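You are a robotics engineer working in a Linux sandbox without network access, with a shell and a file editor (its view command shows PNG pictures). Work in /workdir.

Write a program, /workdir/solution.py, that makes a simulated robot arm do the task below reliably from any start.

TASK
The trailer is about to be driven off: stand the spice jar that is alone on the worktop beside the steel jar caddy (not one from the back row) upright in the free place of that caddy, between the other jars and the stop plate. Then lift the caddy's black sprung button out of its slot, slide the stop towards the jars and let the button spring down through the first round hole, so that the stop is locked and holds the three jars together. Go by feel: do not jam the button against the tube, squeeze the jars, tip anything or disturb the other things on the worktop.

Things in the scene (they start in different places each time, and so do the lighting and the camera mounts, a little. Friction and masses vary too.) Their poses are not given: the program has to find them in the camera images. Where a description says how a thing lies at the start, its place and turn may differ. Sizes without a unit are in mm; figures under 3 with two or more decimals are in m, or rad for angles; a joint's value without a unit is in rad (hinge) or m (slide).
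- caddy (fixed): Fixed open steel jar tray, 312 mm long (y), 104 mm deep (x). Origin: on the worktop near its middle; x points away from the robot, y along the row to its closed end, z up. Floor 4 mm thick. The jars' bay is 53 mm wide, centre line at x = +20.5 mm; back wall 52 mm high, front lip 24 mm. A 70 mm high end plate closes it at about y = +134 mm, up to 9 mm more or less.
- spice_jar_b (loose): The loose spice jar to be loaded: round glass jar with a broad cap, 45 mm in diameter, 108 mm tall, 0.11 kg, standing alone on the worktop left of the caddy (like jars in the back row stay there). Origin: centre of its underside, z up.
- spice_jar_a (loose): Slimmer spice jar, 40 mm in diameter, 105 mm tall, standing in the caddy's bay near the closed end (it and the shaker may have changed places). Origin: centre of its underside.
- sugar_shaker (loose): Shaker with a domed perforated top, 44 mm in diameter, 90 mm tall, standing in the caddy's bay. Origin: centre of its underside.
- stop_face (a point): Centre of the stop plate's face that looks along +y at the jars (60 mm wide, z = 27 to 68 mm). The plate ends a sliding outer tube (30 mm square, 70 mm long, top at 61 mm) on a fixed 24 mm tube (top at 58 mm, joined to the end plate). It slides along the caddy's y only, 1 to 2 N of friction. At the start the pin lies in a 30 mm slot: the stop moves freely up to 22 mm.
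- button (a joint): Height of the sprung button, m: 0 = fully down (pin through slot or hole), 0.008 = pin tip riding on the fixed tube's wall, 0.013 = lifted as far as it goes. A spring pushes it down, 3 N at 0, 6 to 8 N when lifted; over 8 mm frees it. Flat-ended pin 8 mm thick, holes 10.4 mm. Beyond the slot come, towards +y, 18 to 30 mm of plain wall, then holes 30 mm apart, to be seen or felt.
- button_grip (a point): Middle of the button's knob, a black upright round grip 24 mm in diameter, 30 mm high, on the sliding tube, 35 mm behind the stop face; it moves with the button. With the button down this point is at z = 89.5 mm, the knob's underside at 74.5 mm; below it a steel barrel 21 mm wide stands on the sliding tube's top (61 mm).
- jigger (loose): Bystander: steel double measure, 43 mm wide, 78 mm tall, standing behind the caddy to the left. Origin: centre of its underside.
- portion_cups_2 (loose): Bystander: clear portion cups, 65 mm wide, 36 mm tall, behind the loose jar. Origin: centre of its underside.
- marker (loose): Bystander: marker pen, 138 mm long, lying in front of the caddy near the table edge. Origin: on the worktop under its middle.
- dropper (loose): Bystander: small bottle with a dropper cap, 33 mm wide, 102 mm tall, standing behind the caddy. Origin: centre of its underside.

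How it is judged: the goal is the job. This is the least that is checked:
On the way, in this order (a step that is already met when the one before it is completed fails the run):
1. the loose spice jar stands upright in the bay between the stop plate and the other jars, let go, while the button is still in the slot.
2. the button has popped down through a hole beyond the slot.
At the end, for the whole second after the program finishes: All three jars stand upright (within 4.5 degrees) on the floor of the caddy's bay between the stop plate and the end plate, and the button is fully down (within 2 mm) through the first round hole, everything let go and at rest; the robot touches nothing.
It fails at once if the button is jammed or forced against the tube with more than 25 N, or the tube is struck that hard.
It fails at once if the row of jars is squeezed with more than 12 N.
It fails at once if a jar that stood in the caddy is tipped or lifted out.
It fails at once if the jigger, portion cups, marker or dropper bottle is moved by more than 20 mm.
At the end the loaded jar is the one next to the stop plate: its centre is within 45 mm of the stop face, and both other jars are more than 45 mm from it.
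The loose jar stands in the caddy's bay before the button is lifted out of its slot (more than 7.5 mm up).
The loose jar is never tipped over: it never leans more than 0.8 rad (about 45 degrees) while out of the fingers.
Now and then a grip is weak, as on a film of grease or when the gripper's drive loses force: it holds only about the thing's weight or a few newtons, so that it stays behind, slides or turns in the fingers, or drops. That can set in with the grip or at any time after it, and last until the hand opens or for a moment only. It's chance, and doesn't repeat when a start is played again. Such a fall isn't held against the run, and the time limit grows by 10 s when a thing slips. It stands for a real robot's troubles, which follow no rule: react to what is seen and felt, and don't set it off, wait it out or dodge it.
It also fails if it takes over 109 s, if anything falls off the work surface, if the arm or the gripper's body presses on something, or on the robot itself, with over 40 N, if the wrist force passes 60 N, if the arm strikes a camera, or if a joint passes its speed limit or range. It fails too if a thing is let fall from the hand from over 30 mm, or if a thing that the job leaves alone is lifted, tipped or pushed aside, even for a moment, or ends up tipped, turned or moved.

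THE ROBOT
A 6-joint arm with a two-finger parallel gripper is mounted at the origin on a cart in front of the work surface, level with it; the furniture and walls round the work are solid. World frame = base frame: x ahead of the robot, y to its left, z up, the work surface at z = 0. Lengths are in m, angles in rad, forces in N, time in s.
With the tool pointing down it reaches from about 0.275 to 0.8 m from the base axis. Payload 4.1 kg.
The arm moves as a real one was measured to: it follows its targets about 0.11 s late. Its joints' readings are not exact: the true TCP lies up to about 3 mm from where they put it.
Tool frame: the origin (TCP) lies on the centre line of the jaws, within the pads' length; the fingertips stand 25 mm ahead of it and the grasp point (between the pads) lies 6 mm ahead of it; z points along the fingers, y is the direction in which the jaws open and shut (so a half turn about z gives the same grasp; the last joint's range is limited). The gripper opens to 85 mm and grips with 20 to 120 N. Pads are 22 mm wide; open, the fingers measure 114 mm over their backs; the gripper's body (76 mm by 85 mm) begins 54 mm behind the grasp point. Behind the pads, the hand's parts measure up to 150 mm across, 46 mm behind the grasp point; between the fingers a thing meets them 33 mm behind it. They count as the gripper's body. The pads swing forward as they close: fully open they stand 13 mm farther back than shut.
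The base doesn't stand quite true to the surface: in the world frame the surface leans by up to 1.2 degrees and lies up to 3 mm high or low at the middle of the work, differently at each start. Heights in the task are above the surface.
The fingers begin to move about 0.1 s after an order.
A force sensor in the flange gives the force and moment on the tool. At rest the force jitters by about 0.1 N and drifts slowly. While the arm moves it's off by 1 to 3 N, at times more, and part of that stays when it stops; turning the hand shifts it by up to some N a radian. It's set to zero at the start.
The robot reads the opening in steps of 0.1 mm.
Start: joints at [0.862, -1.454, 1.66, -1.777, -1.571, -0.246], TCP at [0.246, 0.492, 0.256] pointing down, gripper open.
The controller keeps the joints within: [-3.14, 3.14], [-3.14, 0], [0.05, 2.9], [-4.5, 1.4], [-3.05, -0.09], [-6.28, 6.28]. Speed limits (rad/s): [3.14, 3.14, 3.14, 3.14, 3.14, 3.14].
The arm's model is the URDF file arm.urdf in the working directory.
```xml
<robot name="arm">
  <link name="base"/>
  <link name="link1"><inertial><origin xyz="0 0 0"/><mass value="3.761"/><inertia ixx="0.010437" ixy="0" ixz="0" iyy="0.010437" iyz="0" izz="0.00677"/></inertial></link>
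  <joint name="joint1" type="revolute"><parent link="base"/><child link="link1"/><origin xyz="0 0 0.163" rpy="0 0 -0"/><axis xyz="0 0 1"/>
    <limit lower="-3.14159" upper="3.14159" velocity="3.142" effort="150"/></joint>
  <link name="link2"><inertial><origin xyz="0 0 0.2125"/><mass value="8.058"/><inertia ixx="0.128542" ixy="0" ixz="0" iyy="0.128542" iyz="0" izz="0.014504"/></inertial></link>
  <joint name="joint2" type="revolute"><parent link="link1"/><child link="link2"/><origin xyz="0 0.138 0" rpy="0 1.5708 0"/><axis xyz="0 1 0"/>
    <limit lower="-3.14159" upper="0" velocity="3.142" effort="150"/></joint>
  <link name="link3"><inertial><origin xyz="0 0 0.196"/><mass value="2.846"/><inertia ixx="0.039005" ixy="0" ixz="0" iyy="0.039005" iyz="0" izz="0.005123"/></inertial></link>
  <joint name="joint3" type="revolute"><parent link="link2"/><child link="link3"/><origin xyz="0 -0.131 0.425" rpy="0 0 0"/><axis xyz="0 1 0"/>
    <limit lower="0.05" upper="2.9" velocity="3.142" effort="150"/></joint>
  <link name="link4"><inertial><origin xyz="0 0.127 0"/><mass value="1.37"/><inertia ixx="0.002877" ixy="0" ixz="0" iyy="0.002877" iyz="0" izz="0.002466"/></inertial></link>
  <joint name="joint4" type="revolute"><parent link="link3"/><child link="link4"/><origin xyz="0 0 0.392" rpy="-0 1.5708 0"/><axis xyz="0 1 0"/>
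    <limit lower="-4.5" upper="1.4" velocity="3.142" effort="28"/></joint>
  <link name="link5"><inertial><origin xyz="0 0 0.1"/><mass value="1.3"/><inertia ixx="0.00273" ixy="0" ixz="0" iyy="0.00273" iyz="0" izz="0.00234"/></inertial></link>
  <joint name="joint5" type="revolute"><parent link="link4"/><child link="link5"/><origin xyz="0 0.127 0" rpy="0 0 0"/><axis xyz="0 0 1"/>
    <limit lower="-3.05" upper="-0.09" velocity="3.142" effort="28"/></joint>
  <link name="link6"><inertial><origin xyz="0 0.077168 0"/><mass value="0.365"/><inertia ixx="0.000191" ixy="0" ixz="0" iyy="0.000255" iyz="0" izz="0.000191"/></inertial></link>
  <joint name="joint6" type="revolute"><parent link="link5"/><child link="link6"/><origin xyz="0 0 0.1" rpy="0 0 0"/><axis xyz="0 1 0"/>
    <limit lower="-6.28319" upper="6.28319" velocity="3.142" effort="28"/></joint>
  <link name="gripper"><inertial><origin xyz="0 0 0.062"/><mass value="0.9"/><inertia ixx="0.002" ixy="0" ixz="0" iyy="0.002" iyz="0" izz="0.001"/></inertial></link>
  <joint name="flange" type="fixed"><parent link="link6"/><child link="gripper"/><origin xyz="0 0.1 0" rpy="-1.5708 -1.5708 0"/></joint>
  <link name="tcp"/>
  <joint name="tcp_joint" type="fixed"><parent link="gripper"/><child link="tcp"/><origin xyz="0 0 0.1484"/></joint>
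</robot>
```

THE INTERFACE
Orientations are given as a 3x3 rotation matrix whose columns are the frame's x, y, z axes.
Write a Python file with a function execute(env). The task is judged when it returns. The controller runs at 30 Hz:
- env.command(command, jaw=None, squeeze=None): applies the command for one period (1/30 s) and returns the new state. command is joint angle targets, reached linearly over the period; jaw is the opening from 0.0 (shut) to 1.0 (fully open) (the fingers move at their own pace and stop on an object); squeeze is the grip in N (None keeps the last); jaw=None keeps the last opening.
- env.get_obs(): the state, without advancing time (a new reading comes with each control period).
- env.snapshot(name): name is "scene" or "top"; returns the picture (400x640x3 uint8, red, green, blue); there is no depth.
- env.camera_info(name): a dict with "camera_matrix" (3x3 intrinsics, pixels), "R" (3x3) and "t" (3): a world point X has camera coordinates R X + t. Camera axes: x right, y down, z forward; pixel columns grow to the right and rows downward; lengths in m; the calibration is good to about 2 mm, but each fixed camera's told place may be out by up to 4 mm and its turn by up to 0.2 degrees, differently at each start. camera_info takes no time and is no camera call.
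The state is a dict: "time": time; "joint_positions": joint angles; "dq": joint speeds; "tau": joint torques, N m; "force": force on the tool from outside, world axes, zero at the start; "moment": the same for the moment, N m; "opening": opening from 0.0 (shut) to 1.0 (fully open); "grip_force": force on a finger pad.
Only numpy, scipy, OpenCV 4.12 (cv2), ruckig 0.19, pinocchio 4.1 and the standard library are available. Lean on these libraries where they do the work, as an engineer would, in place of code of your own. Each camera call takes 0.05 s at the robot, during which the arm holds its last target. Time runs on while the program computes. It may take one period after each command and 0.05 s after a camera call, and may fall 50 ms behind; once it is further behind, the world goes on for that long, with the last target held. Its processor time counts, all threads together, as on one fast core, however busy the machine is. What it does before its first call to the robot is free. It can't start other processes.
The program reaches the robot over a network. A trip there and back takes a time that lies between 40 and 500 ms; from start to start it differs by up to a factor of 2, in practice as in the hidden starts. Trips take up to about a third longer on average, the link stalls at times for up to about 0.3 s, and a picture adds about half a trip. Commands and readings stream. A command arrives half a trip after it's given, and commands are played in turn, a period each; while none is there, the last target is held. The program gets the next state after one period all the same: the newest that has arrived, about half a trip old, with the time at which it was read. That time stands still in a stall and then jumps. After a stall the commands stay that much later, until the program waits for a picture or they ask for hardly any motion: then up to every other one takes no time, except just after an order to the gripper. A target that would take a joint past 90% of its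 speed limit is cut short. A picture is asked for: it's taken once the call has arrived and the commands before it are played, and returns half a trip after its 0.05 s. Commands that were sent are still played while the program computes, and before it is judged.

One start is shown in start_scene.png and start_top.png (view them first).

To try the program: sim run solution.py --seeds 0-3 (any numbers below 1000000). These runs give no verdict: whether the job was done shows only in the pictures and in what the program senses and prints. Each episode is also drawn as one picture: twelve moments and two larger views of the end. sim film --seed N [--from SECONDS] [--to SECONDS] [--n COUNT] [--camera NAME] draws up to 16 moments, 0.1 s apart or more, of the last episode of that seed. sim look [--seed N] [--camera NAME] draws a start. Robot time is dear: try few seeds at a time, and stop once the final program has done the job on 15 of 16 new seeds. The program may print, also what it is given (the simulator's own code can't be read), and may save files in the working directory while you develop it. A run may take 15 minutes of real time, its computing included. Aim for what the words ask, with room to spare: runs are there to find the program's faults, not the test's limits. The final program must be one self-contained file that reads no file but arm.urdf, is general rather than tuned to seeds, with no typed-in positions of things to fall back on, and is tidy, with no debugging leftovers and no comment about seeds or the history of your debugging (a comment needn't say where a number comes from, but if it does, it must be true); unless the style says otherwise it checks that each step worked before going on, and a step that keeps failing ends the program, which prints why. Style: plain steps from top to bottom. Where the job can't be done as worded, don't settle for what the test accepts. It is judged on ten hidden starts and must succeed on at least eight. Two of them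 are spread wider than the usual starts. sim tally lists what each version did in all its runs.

View /workdir/start_scene.png

View /workdir/start_top.png

```bash
cd /workdir; ls -la; sim --help; sim run --help; sim look --help; sim film --help; nproc; python3 -c "import matplotlib; print(1)"
```

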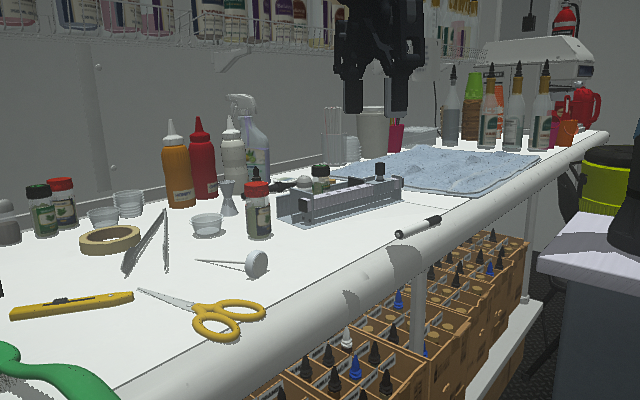

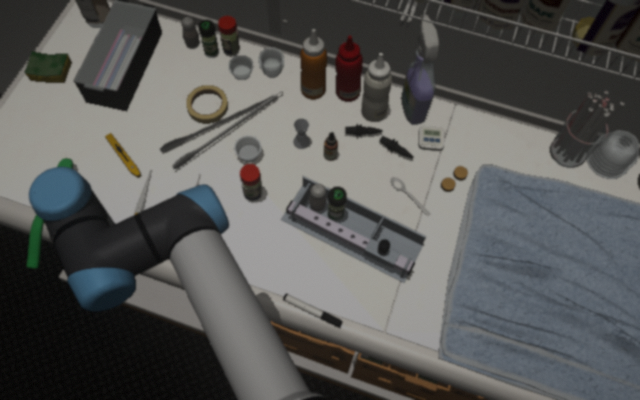

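```text
total 740
drwxr-xr-x  3 agent agent   4096 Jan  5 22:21 .
drwxr-xr-x 23 root  root    4096 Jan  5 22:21 ..
-rw-r--r--  1 agent agent   2853 Jan  1  1970 arm.urdf
drwxr-xr-x  2 agent agent   4096 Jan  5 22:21 pics
-rw-r--r--  1 agent agent 399572 Jan  1  1970 start_scene.png
-rw-r--r--  1 agent agent 337812 Jan  1  1970 start_top.png
usage: sim [-h] {run,look,film,tally} ...

positional arguments:
  {run,look,film,tally}

options:
  -h, --help            show this help message and exit
usage: sim run [-h] [--seeds SEEDS] [--film] program

positional arguments:
  program

options:
  -h, --help     show this help message and exit
  --seeds SEEDS
  --film
usage: sim look [-h] [--seed SEED] [--camera CAMERA]

options:
  -h, --help       show this help message and exit
  --seed SEED
  --camera CAMERA
usage: sim film [-h] [--seed SEED] [--from START] [--to STOP] [--n N]
                [--camera CAMERA]

options:
  -h, --help       show this help message and exit
  --seed SEED
  --from START
  --to STOP
  --n N
  --camera CAMERA
4
Traceback (most recent call last):
  File "<string>", line 1, in <module>
    import matplotlib; print(1)
    ^^^^^^^^^^^^^^^^^
ModuleNotFoundError: No module named 'matplotlib'
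```

```bash
cd /workdir; for s in 0 1 2; do sim look --seed $s; done; sim look --seed 0 --camera top; ls -la pics; python3 -c "
import cv2
a=cv2.imread('start_top.png')[140:320,220:450];b=cv2.imread('start_scene.png')[130:260,210:440]
import numpy as np
cv2.imwrite('z.png',np.vstack([cv2.resize(x,None,fx=5,fy=5,interpolation=cv2.INTER_CUBIC) for x in (a,b)]))"
```

View /workdir/z.png

```text
picture: /workdir/pics/look_1.png
picture: /workdir/pics/look_2.png
picture: /workdir/pics/look_3.png
picture: /workdir/pics/look_4.png
total 1560
drwxr-xr-x 2 agent agent   4096 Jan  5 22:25 .
drwxr-xr-x 3 agent agent   4096 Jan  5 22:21 ..
-rw-r--r-- 1 agent agent 401882 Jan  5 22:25 look_1.png
-rw-r--r-- 1 agent agent 413273 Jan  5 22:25 look_2.png
-rw-r--r-- 1 agent agent 423612 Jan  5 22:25 look_3.png
-rw-r--r-- 1 agent agent 343494 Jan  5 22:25 look_4.png
```

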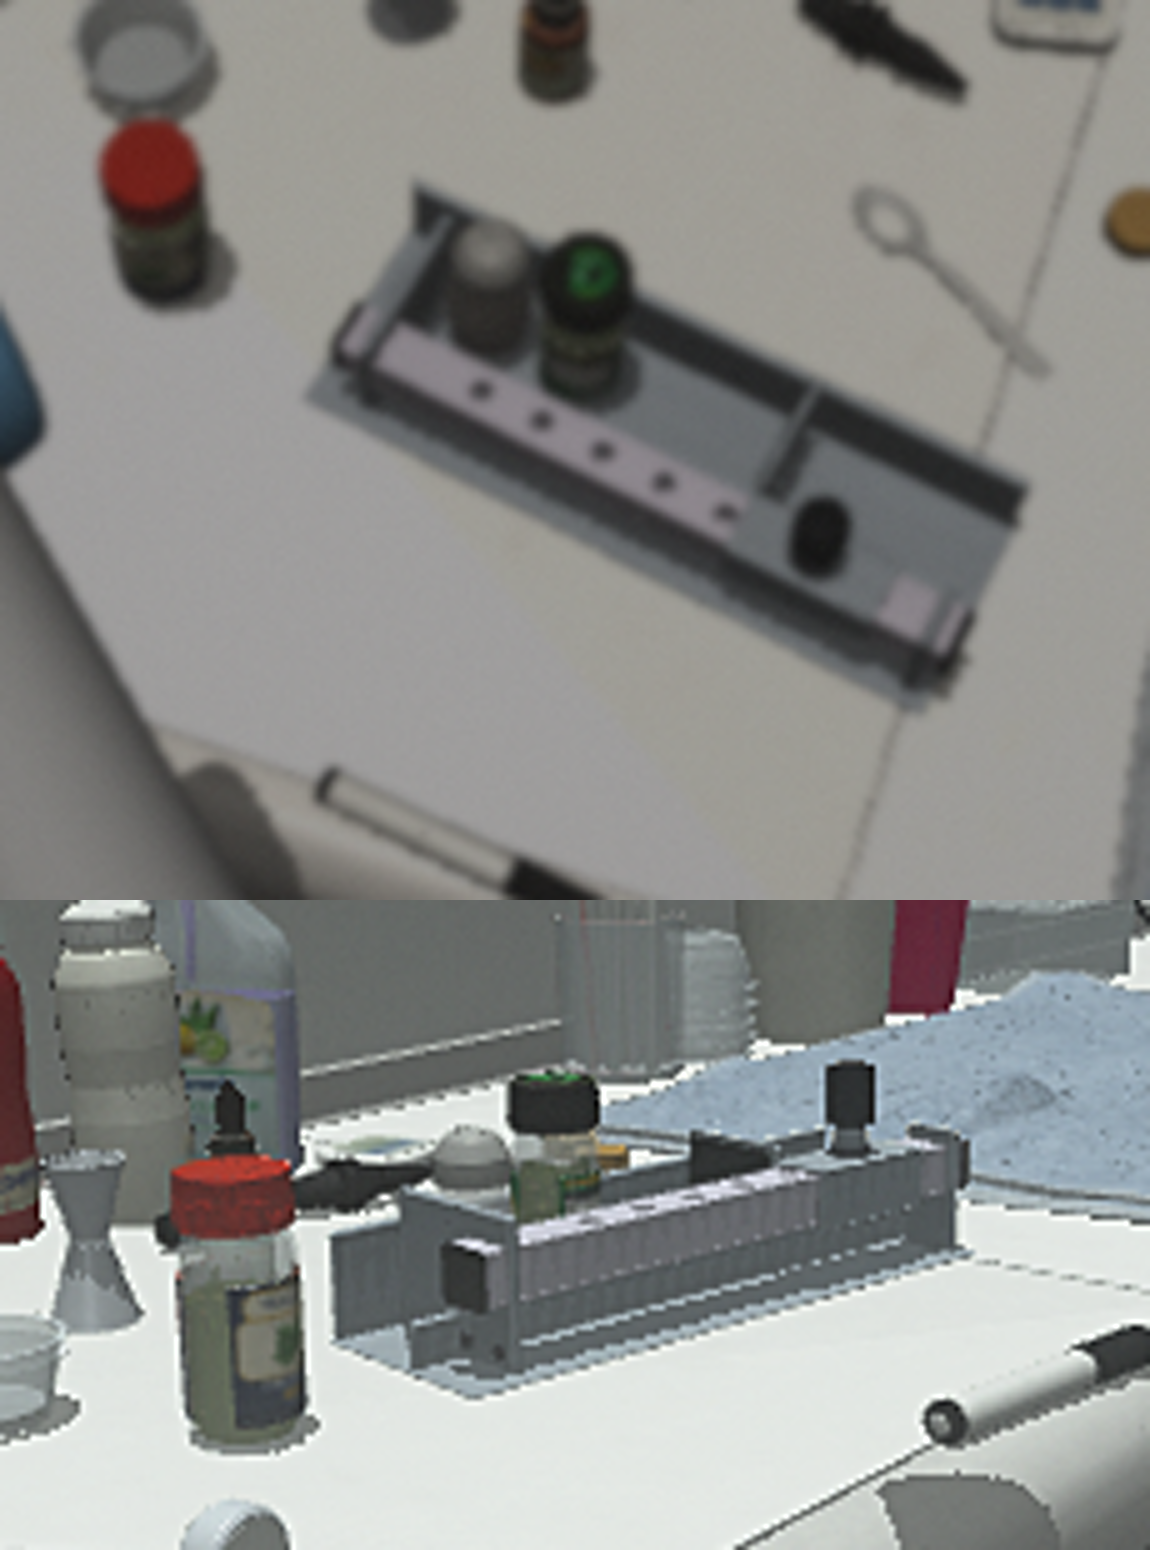

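```bash
cd /workdir; for s in $(seq 0 15); do for c in top scene; do p=$(sim look --seed $s --camera $c | awk '{print $2}'); mkdir -p looks; cp $p looks/${c}_$s.png; done; done; python3 -c "
import cv2, numpy as np
for c in ('top','scene'):
  im=[cv2.imread(f'looks/{c}_{s}.png') for s in range(12)]
  print(im[0].shape)
  cv2.imwrite(f'z_{c}.png',np.vstack([np.hstack(im[i:i+3]) for i in range(0,12,3)]))"; sim tally
```

View /workdir/z_top.png

View /workdir/z_scene.png

```text
(400, 640, 3)
(400, 640, 3)
no runs yet
```

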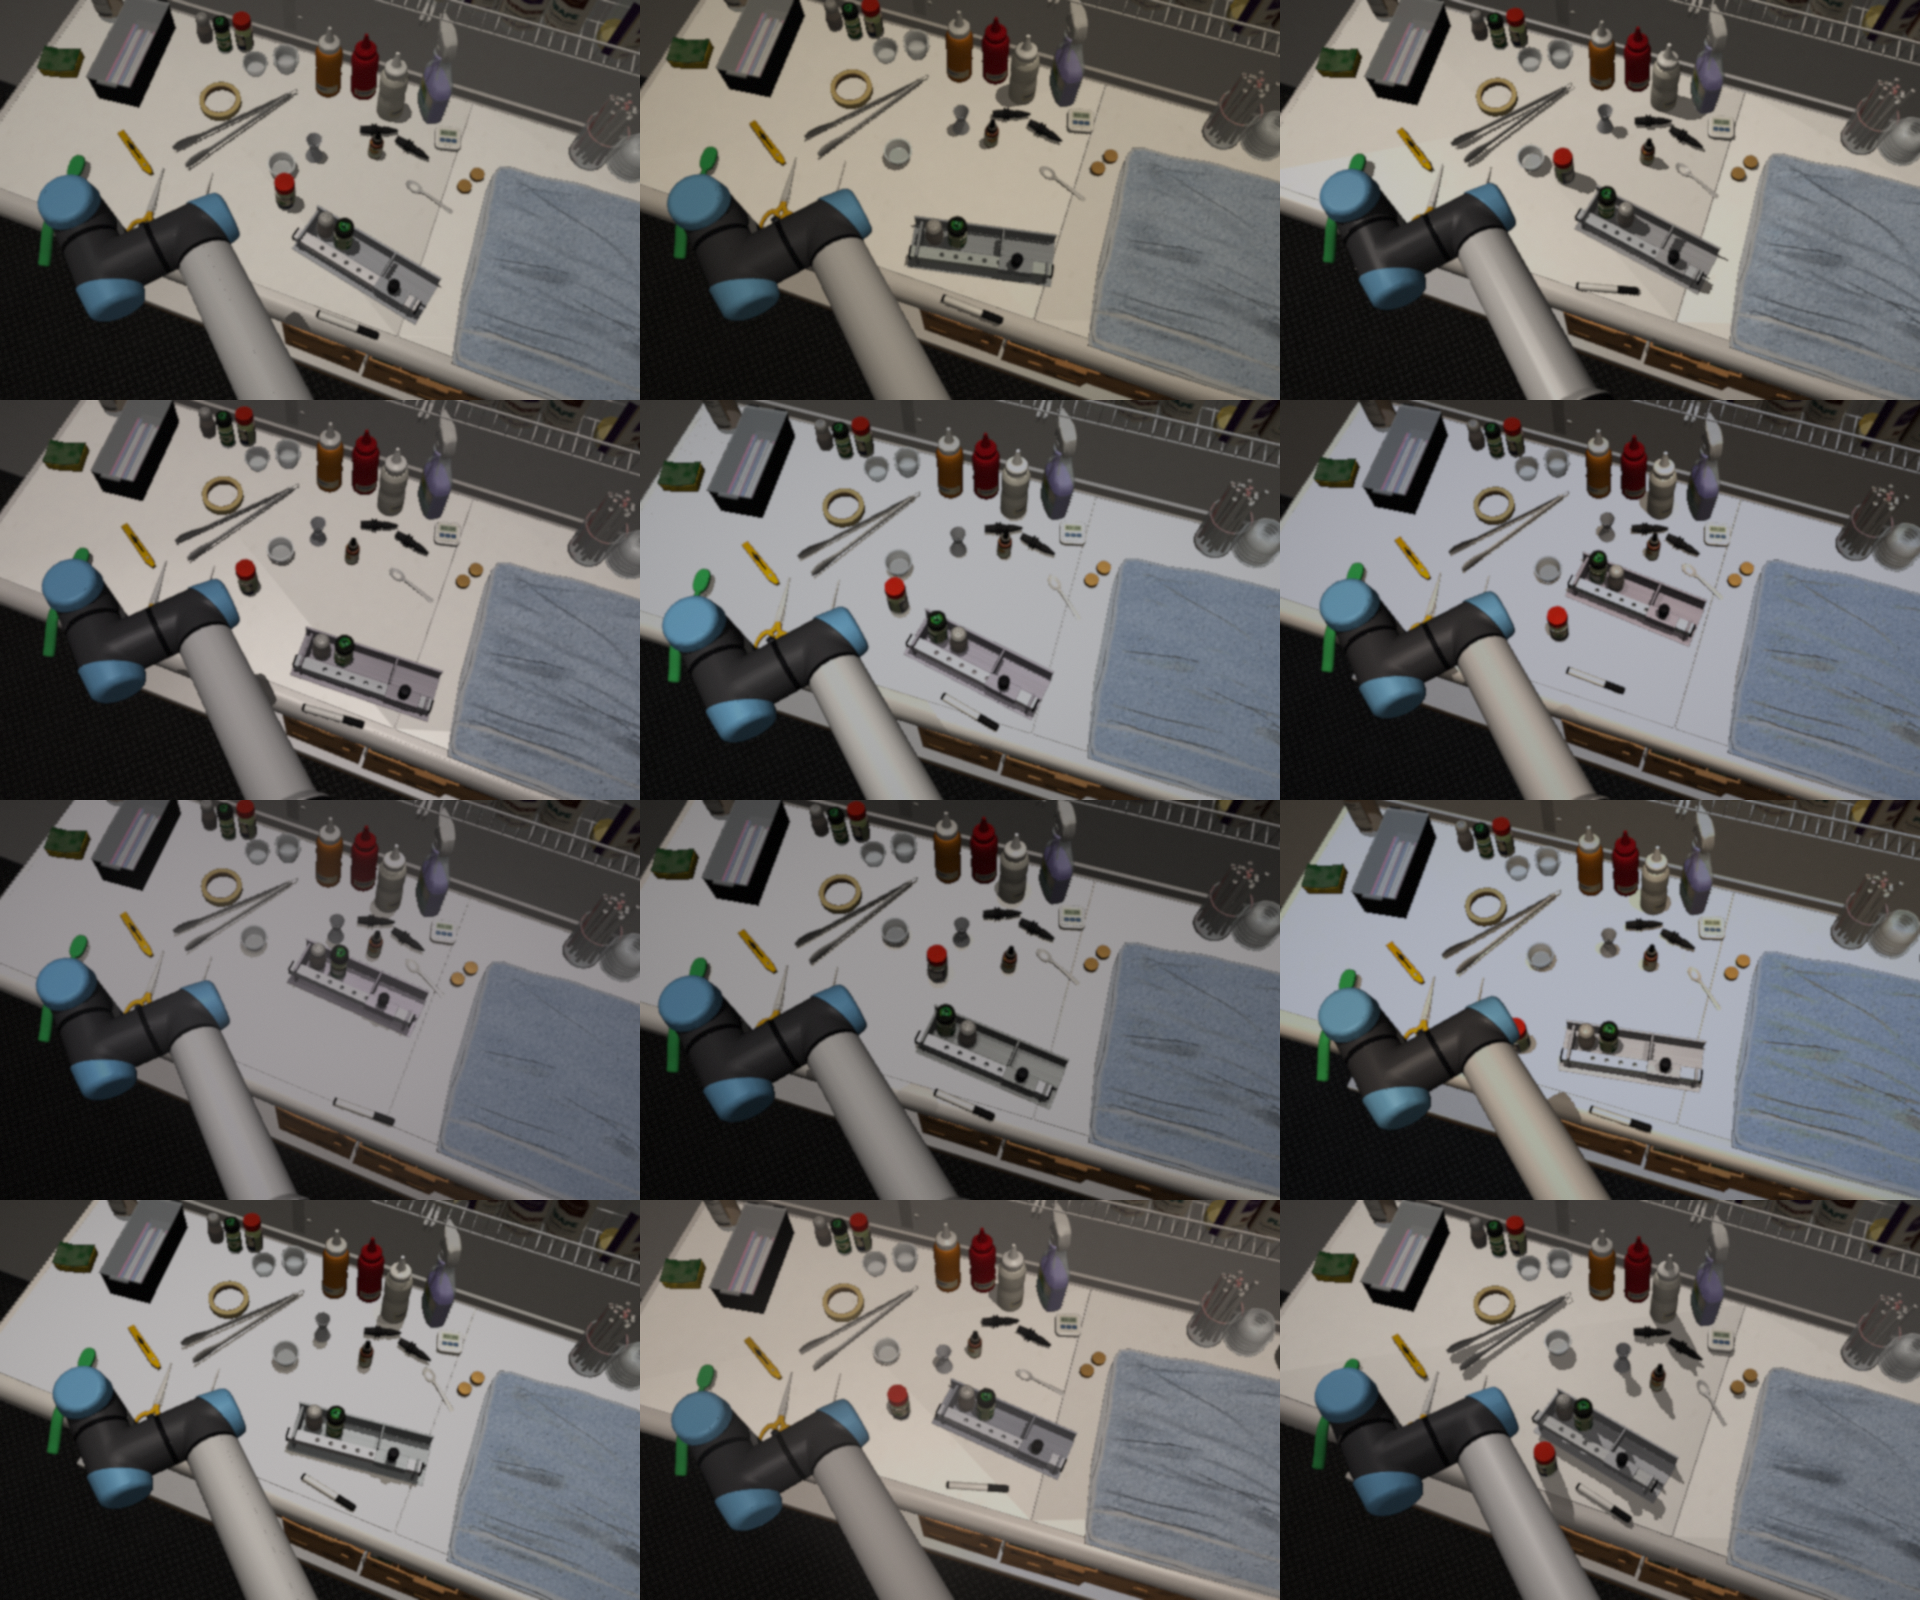

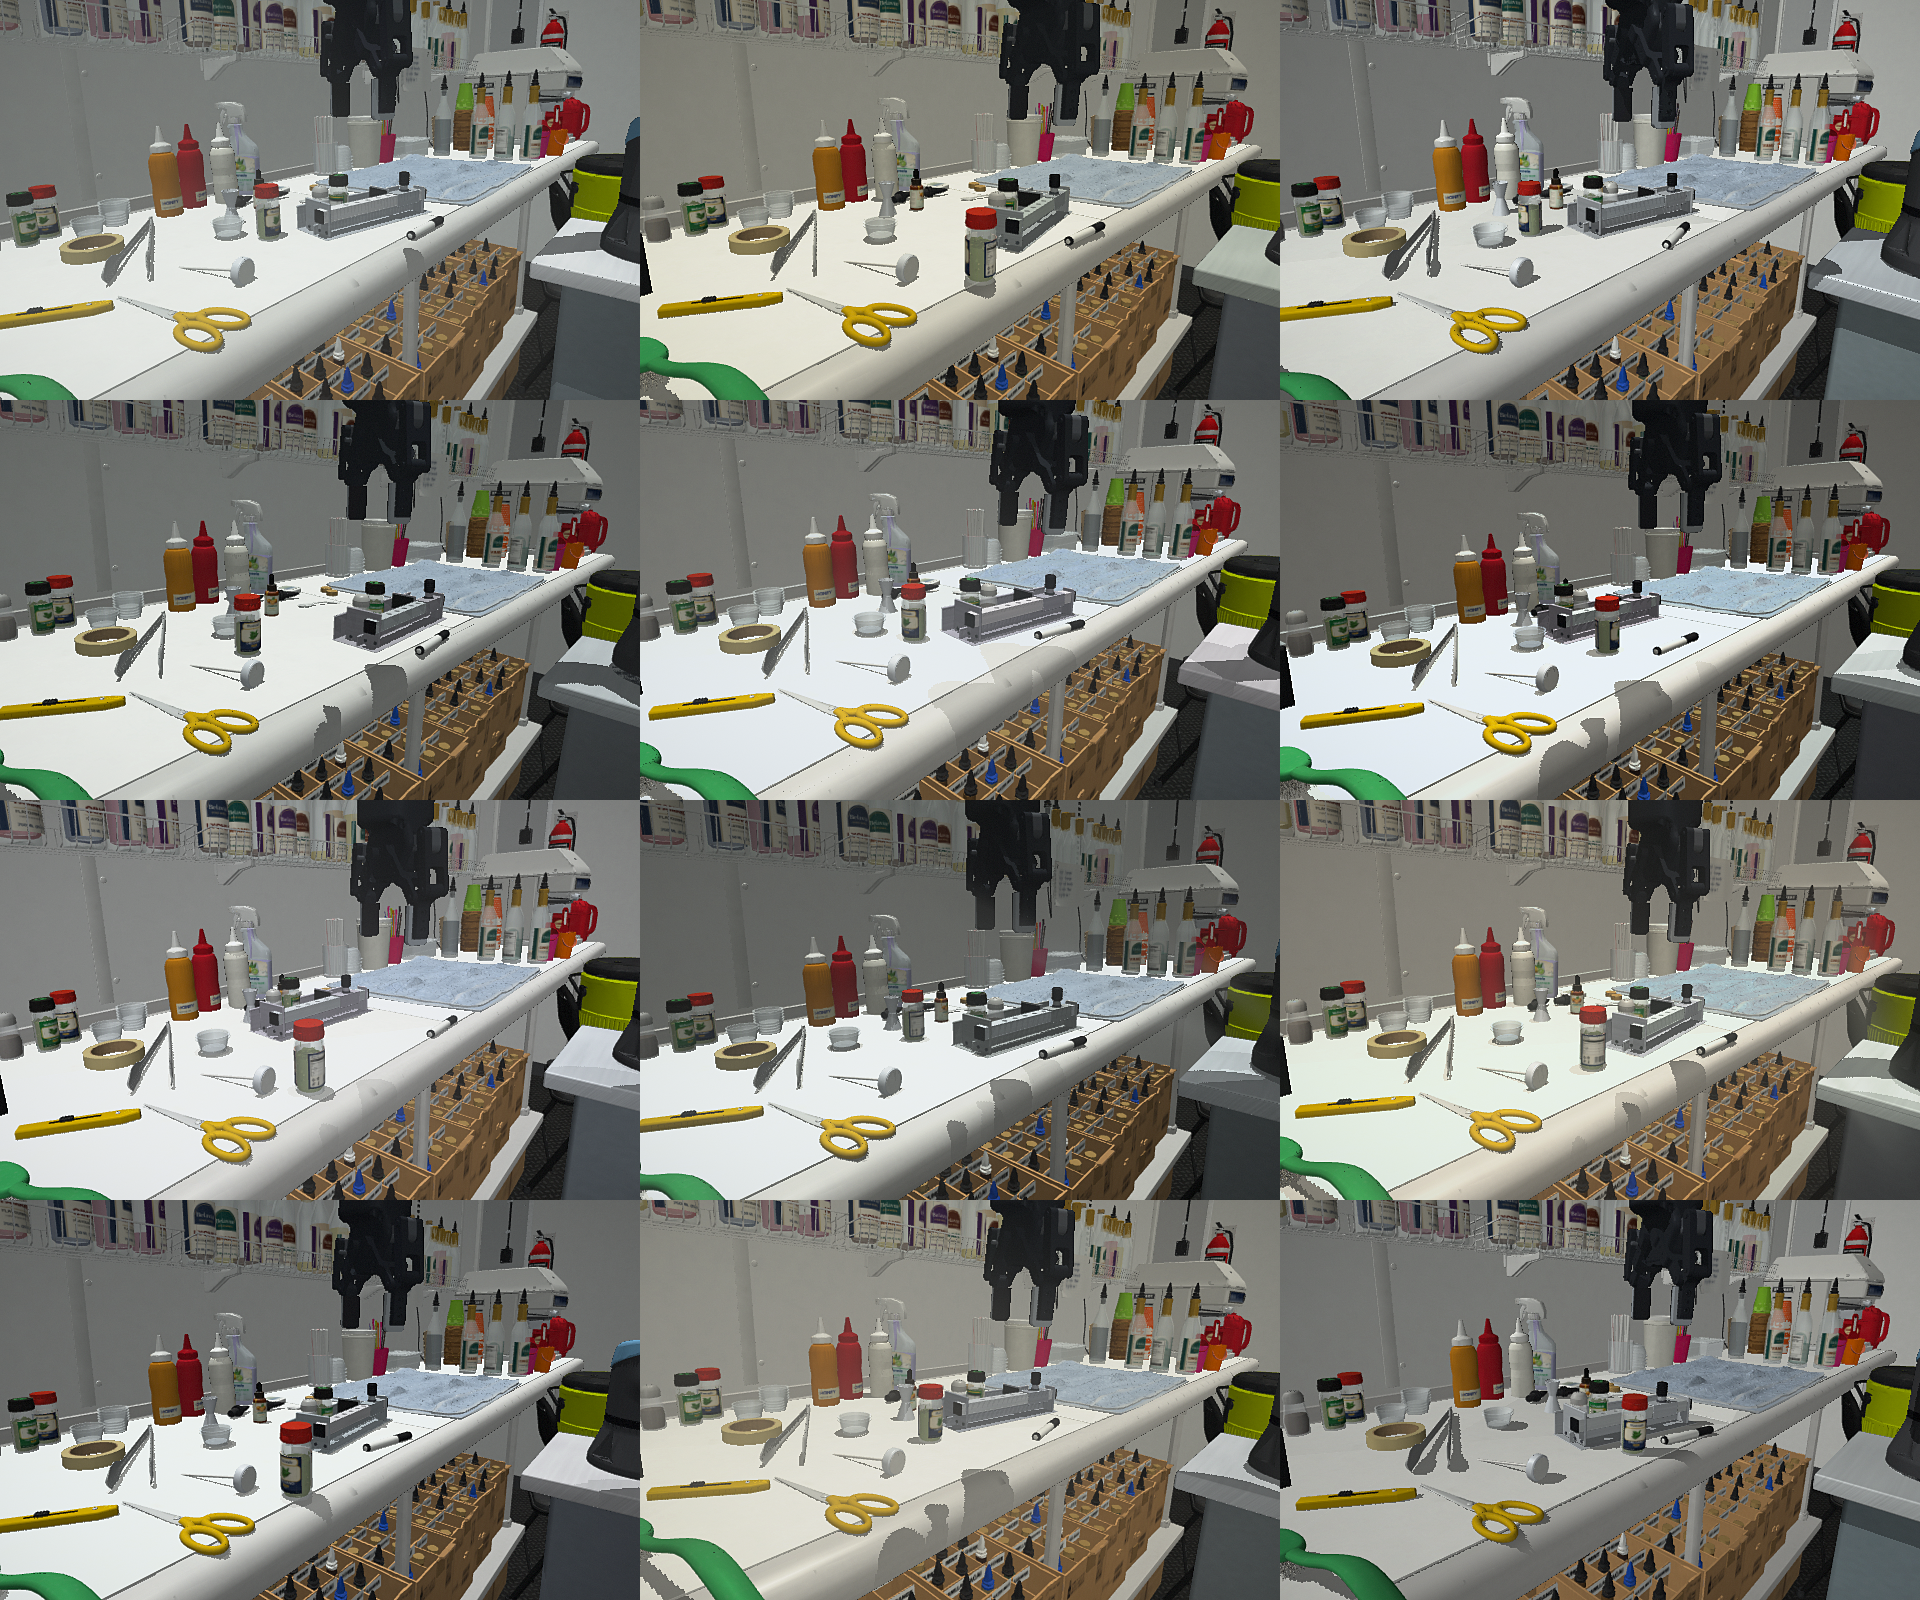

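```bash
cd /workdir; mkdir -p data; cat > probe.py <<'E'
import numpy as np, pickle, time, os
def execute(env):
    d={}
    for c in ('top','scene'):
        i=env.camera_info(c); d[c]=(i,env.snapshot(c))
        print(c,i,-np.array(i['R']).T@i['t'], env.get_obs()['time'])
    print(env.get_obs(), os.getcwd())
    pickle.dump(d,open('data/p0.pkl','wb'))
E
sim run probe.py --seeds 0; ls data
```

```text
seed 0: ran (2.2 s)
  peaks (forces smoothed over 0.04 s; joint_speed as a share of its limit): {'wrist_N': 0.02, 'joint_speed': 0.0}
  printed:
    top {'camera_matrix': array([[611.17766004,   0.        , 313.83538677],
           [  0.        , 611.17766004, 200.76508355],
           [  0.        ,   0.        ,   1.        ]]), 'R': array([[ 0.35345474, -0.93541627, -0.00813249],
           [-0.8490322 , -0.31713999, -0.42257135],
           [ 0.39270098,  0.15626459, -0.90629317]]), 't': array([0.05050384, 0.59902154, 1.12703684])} [0.04814928 0.06109984 1.27496586] 0.2667
    scene {'camera_matrix': array([[411.28302505,   0.        , 314.58032309],
           [  0.        , 411.28302505, 192.41231555],
           [  0.        ,   0.        ,   1.        ]]), 'R': array([[-0.75596193, -0.65379329, -0.03280082],
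           [-0.12562519,  0.19406768, -0.97291112],
           [ 0.64244834, -0.73136316, -0.22884069]]), 't': array([0.55950151, 0.09866163, 0.6835556 ])} [-0.00379293  0.84657868  0.27076644] 0.75
    {'time': 0.75, 'joint_positions': array([ 0.861888, -1.453524,  1.659996, -1.777308, -1.5708  , -0.246108]), 'dq': array([-1.69996405e-03,  6.28015917e-05, -1.07118181e-03,  3.85326420e-03,
           -2.72523714e-03, -2.35697369e-03]), 'tau': array([-9.72713312e-02, -2.82125435e+01, -2.26629294e+01, -2.51874288e+00,
           -1.09420466e-02,  4.26295555e-03]), 'force': array([0.18114806, 0.09647618, 0.30162227]), 'moment': array([-0.00370804, -0.00561059,  0.00281231]), 'grip_force': 0.0, 'opening': 0.9995316159250586} /workdir
1 run
p0.pkl
```

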